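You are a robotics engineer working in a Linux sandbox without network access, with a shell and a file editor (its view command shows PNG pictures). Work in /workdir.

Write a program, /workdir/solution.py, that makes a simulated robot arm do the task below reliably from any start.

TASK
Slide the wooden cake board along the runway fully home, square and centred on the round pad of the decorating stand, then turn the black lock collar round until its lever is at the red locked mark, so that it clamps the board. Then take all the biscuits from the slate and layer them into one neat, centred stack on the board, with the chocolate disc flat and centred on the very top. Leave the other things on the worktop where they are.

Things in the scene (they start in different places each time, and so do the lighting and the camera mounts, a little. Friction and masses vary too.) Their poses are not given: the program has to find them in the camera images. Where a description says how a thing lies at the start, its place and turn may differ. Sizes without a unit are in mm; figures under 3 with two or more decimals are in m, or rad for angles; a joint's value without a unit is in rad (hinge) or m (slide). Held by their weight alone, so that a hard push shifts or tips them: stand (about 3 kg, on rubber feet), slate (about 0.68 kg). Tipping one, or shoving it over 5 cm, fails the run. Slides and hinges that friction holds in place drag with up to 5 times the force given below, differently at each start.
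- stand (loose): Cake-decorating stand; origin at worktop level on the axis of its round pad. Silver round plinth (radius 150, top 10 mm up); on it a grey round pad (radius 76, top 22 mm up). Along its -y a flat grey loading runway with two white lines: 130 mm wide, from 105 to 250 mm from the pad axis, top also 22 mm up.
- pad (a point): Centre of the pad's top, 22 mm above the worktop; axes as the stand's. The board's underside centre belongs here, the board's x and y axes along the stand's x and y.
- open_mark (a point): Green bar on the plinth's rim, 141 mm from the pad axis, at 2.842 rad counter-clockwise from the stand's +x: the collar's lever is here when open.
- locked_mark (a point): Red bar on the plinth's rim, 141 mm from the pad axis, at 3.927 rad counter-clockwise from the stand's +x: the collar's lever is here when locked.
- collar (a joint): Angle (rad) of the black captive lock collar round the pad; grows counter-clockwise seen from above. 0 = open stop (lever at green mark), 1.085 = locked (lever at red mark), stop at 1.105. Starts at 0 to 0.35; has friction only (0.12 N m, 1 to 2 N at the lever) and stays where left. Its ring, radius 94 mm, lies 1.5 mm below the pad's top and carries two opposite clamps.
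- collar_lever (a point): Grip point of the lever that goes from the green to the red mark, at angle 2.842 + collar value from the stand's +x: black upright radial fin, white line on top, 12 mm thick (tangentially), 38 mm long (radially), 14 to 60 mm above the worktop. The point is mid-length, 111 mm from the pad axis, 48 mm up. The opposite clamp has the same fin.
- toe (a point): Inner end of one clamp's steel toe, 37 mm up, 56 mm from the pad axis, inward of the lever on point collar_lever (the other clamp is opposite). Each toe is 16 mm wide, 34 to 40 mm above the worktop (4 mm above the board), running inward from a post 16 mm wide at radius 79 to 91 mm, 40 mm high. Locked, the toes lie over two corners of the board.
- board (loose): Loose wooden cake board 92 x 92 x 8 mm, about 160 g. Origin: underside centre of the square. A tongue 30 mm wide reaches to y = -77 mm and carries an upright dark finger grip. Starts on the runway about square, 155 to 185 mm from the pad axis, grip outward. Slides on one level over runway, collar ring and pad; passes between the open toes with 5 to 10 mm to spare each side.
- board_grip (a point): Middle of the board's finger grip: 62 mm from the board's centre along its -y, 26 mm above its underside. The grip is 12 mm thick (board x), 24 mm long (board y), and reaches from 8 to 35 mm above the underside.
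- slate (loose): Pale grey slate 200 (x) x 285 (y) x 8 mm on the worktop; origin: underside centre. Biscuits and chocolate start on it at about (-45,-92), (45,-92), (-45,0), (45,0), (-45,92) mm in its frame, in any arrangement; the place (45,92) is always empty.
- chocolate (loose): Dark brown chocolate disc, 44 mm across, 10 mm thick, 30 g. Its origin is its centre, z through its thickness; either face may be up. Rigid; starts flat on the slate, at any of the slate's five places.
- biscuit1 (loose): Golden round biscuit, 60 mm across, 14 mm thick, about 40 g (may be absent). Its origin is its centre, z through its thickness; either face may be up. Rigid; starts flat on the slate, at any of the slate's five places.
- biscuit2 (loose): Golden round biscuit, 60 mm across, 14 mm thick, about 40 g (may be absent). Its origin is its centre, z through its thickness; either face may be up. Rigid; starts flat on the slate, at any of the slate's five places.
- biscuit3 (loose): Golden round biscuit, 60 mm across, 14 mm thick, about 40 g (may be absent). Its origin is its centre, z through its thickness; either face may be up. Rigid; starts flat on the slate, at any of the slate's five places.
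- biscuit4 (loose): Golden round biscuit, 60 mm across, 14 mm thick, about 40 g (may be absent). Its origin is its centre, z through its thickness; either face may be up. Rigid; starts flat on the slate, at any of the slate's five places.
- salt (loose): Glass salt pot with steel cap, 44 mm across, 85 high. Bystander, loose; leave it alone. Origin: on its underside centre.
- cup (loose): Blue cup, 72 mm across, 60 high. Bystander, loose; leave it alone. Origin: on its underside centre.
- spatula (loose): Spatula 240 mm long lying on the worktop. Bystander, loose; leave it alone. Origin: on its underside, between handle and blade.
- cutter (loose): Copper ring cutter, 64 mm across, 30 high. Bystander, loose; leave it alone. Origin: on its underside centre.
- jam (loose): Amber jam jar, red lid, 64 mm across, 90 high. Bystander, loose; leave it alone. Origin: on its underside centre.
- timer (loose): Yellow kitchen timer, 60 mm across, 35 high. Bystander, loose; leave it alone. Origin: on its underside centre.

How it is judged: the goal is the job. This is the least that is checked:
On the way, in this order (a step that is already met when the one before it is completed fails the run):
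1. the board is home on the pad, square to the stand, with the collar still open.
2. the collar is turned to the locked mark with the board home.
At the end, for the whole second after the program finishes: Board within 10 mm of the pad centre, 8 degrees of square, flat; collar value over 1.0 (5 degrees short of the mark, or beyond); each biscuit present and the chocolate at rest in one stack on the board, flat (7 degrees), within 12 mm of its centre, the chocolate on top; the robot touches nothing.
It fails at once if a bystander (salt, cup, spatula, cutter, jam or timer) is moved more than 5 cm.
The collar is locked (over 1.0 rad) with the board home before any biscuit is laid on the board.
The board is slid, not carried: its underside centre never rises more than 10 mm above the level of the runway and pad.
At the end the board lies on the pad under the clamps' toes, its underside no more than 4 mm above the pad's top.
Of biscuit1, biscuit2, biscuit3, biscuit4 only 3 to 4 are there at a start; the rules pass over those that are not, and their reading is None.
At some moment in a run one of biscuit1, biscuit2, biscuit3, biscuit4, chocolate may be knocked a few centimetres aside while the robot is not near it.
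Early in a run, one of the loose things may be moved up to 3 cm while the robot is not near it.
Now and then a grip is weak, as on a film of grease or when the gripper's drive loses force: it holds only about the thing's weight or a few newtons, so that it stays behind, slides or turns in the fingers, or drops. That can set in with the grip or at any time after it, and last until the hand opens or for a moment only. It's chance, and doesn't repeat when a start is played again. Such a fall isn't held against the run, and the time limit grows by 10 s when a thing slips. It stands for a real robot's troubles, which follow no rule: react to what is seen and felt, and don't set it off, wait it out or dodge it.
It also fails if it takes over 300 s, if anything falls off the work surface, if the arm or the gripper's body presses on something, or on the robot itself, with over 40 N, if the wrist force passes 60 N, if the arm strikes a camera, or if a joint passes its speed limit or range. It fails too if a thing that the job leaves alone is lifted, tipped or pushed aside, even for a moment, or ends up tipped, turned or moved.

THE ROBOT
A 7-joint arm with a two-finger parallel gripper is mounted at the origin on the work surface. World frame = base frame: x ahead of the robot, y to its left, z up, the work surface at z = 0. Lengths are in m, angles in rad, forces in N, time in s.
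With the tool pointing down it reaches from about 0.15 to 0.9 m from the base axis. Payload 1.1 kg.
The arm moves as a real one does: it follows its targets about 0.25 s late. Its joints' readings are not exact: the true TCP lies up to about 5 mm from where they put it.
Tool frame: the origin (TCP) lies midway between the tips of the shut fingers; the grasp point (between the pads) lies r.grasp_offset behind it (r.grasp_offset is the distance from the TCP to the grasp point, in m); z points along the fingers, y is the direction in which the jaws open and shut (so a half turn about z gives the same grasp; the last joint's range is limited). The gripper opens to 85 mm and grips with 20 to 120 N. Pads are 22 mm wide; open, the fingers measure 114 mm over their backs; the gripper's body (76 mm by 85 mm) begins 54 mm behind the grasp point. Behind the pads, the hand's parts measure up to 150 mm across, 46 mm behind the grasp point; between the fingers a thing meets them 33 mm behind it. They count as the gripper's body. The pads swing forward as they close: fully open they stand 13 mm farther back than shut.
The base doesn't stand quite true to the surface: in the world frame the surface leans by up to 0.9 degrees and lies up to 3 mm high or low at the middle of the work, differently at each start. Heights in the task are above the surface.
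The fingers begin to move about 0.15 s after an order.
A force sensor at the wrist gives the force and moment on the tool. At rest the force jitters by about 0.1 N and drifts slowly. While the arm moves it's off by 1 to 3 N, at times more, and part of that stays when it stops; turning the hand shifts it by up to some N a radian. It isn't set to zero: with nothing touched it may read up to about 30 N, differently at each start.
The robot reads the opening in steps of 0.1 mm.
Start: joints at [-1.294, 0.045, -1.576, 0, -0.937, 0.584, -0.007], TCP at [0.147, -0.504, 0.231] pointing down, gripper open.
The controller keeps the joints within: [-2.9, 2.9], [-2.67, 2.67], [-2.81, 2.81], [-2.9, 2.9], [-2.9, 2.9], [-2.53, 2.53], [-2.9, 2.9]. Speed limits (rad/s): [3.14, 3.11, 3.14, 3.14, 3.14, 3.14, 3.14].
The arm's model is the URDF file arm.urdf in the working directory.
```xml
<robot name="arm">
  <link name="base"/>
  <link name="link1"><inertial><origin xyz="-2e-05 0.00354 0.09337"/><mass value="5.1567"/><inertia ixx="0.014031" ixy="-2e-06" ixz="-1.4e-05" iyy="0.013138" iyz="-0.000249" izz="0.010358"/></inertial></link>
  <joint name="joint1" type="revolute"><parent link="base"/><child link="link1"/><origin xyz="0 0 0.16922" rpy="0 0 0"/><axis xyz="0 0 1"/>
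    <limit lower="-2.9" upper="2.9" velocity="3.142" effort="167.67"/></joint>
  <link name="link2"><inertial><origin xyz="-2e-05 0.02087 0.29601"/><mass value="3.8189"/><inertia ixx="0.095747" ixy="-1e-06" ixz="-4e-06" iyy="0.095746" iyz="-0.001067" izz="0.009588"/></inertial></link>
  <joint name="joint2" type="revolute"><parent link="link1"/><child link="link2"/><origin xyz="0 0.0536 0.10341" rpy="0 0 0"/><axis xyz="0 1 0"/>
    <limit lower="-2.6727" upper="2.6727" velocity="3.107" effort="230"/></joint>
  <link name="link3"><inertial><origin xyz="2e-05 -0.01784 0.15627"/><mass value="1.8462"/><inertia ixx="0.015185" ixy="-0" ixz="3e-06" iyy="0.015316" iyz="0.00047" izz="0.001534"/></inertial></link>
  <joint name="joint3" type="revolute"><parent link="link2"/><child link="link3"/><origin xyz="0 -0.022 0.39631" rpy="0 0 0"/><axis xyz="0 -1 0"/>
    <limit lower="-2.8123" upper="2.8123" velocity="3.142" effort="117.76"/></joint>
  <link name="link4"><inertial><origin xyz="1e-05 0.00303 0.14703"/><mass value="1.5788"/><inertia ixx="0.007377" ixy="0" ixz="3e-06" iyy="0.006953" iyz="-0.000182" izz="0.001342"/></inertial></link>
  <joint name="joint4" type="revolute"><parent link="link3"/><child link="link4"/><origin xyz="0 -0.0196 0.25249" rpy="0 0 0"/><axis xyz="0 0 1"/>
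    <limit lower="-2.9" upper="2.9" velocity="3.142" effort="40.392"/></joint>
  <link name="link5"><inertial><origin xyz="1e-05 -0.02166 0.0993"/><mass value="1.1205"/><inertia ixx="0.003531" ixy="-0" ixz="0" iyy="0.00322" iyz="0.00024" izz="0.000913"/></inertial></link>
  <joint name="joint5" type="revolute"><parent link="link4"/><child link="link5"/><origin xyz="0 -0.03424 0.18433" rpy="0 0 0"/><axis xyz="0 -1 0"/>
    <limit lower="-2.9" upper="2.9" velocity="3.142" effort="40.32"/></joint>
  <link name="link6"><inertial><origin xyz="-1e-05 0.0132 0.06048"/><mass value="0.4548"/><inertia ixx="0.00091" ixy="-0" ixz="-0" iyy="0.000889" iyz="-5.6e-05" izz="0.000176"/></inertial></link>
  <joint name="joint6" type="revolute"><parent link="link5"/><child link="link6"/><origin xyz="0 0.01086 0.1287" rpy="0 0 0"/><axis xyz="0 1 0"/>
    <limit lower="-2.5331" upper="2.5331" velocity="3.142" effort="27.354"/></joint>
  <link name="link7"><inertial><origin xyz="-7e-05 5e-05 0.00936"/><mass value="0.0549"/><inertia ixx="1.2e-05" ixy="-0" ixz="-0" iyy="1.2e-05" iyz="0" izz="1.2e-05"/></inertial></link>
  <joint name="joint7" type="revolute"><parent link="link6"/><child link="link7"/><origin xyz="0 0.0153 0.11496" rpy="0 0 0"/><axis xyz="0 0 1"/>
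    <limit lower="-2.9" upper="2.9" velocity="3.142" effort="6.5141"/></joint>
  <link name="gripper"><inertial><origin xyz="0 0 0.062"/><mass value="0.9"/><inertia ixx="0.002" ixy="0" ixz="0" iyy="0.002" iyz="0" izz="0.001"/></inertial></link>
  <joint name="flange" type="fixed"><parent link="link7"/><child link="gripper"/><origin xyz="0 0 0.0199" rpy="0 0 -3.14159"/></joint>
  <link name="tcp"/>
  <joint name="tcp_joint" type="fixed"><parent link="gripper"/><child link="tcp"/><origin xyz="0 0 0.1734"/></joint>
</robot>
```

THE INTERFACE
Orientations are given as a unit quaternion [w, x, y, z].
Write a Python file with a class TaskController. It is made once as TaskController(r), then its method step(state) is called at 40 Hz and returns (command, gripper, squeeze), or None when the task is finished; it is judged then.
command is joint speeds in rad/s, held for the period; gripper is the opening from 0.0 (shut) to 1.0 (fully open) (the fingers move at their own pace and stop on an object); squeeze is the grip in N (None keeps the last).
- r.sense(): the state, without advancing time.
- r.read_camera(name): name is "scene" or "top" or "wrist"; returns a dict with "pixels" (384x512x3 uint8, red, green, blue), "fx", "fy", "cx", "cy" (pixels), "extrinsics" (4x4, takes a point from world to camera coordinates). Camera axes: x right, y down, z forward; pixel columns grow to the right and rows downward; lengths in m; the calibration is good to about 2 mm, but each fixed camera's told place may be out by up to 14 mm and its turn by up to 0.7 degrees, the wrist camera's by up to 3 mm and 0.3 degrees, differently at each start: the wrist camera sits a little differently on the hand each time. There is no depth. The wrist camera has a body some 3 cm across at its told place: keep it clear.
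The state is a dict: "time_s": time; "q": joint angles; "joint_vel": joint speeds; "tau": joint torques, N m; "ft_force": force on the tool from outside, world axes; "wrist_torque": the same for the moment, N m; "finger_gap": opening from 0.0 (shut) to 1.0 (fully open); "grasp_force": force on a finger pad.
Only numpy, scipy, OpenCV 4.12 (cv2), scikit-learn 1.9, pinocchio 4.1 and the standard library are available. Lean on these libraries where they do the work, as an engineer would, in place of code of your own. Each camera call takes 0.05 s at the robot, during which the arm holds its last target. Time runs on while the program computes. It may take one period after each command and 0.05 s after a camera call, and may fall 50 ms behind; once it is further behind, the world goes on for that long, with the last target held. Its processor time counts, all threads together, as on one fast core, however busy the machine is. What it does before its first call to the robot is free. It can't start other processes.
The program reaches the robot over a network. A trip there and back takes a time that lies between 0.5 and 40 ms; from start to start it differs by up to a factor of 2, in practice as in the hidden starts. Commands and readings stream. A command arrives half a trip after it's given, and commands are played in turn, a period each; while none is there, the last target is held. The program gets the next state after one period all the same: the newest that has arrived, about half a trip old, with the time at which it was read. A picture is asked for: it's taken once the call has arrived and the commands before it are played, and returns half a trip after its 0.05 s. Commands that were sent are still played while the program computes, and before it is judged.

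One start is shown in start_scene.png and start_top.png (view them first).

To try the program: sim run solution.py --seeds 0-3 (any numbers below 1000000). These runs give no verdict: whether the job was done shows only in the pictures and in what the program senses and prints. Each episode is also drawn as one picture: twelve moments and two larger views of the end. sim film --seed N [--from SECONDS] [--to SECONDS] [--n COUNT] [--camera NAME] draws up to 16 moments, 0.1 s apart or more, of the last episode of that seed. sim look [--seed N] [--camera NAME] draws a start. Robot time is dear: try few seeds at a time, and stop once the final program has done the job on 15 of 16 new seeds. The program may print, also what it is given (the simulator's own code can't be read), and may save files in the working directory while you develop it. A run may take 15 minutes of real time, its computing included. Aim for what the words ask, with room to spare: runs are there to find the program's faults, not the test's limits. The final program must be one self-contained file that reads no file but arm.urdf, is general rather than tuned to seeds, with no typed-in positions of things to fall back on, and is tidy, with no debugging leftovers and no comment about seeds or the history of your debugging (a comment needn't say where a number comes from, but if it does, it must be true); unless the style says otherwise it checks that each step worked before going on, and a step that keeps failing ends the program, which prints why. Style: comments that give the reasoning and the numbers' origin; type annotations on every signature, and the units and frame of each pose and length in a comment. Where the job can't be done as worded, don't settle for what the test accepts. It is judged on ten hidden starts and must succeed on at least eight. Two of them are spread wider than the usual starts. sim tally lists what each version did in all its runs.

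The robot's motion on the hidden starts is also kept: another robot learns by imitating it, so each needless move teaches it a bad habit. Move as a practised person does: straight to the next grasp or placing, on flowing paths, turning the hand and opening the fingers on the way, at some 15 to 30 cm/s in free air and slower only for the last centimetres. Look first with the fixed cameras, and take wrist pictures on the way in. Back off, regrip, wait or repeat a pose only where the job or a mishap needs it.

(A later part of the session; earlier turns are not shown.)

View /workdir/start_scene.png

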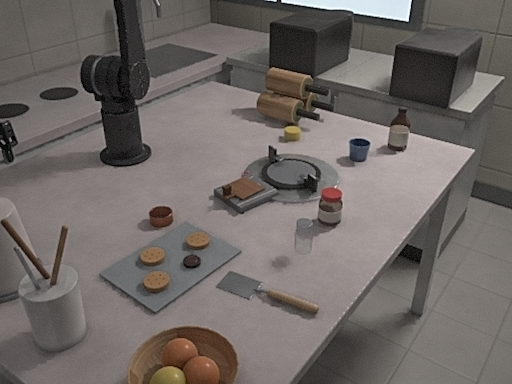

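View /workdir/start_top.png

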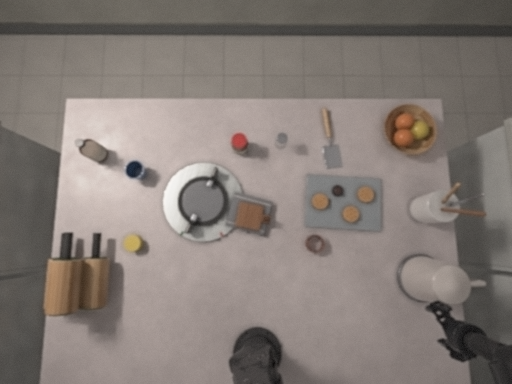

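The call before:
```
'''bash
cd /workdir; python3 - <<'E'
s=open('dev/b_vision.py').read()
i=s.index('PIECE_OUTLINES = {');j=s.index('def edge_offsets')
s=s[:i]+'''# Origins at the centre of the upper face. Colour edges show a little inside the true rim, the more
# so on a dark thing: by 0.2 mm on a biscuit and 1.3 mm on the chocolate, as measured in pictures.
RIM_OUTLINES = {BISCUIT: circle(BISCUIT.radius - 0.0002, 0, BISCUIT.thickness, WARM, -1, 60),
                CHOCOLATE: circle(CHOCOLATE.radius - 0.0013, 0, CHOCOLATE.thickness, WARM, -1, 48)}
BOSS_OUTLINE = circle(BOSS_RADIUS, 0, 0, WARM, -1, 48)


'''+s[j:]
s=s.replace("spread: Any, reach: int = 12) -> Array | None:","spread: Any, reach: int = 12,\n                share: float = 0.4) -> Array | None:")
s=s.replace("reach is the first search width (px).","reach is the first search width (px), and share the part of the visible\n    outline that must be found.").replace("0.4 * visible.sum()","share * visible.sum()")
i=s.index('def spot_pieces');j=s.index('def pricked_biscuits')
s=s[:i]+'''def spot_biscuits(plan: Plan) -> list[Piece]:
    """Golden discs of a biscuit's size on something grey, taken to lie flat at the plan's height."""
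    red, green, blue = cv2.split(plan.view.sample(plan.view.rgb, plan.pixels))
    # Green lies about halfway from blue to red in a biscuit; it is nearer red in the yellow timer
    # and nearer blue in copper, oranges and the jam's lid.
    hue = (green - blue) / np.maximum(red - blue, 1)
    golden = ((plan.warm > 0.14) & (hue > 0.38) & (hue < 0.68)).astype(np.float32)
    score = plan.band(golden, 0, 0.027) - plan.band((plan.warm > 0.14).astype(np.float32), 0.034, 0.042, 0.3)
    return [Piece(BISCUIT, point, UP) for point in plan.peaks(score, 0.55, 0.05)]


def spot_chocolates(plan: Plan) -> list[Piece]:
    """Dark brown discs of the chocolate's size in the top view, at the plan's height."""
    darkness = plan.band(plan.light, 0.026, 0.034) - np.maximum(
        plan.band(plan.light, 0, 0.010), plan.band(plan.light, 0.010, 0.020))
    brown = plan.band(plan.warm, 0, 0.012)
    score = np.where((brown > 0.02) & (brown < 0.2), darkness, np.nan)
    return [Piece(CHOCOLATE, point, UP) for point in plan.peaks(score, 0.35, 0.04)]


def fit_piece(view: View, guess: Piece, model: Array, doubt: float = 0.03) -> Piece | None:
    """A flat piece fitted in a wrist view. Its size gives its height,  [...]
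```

View /workdir/m.png

```text
data/t/100.png 3 1 2 0.06 [56, 13] 10
data/t/101.png 4 1 2 0.18 [45, 12] 13
data/t/102.png 3 1 1 0.34 [39, 11] 11
data/t/103.png 3 1 2 0.14 [39, 10] 12
data/t/104.png 3 1 3 0.34 [39, 11] 13
data/t/105.png 3 1 3 0.26 [39, 11] 13
data/t/106.png 4 1 2 -0.0 [39, 12] 12
data/t/107.png 3 1 1 0.32 [40, 11] 11
data/t/108.png 3 1 2 0.14 [40, 11] 13
data/t/109.png 4 1 1 0.26 [38, 11] 11
data/t/110.png 2 1 2 0.16 [40, 10] 12
data/t/111.png 4 1 5 0.18 [39, 12] 17
data/t/112.png 4 1 3 0.22 [40, 11] 13
data/t/113.png 3 1 3 0.34 [39, 10] 13
data/t/114.png 4 1 3 0.24 [38, 11] 13
data/t/115.png 3 1 3 0.22 [38, 11] 14
data/t/116.png 4 1 3 0.02 [39, 14] 10
data/t/117.png 4 1 3 0.3 [39, 11] 14
data/t/118.png 4 1 5 0.22 [39, 12] 14
data/t/119.png 4 1 3 0.3 [39, 11] 13
data/t/120.png 4 1 3 0.3 [38, 11] 13
data/t/121.png 4 1 2 0.02 [39, 11] 12
data/t/122.png 3 1 3 0.3 [38, 11] 13
data/t/123.png 4 1 2 0.14 [39, 11] 12
data/t/124.png 4 1 4 0.32 [39, 12] 14
data/t/125.png 3 1 2 0.06 [38, 11] 11
data/t/126.png 4 1 4 0.24 [39, 12] 14
data/t/127.png 4 1 2 0.24 [39, 11] 12
data/t/128.png 3 1 3 0.32 [39, 11] 13
data/t/129.png 4 1 3 0.34 [38, 11] 13
pics/look_1.png 3 1 2 0.12 [39, 11] 12
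pics/look_2.png 3 1 3 0.1 [40, 11] 13
pics/look_3.png 4 1 4 0.24 [40, 12] 14
pics/look_4.png 3 1 2 0.34 [40, 10] 12
pics/look_5.png 4 1 4 0.24 [39, 11] 14
pics/look_6.png 4 1 5 0.26 [39, 12] 14
```

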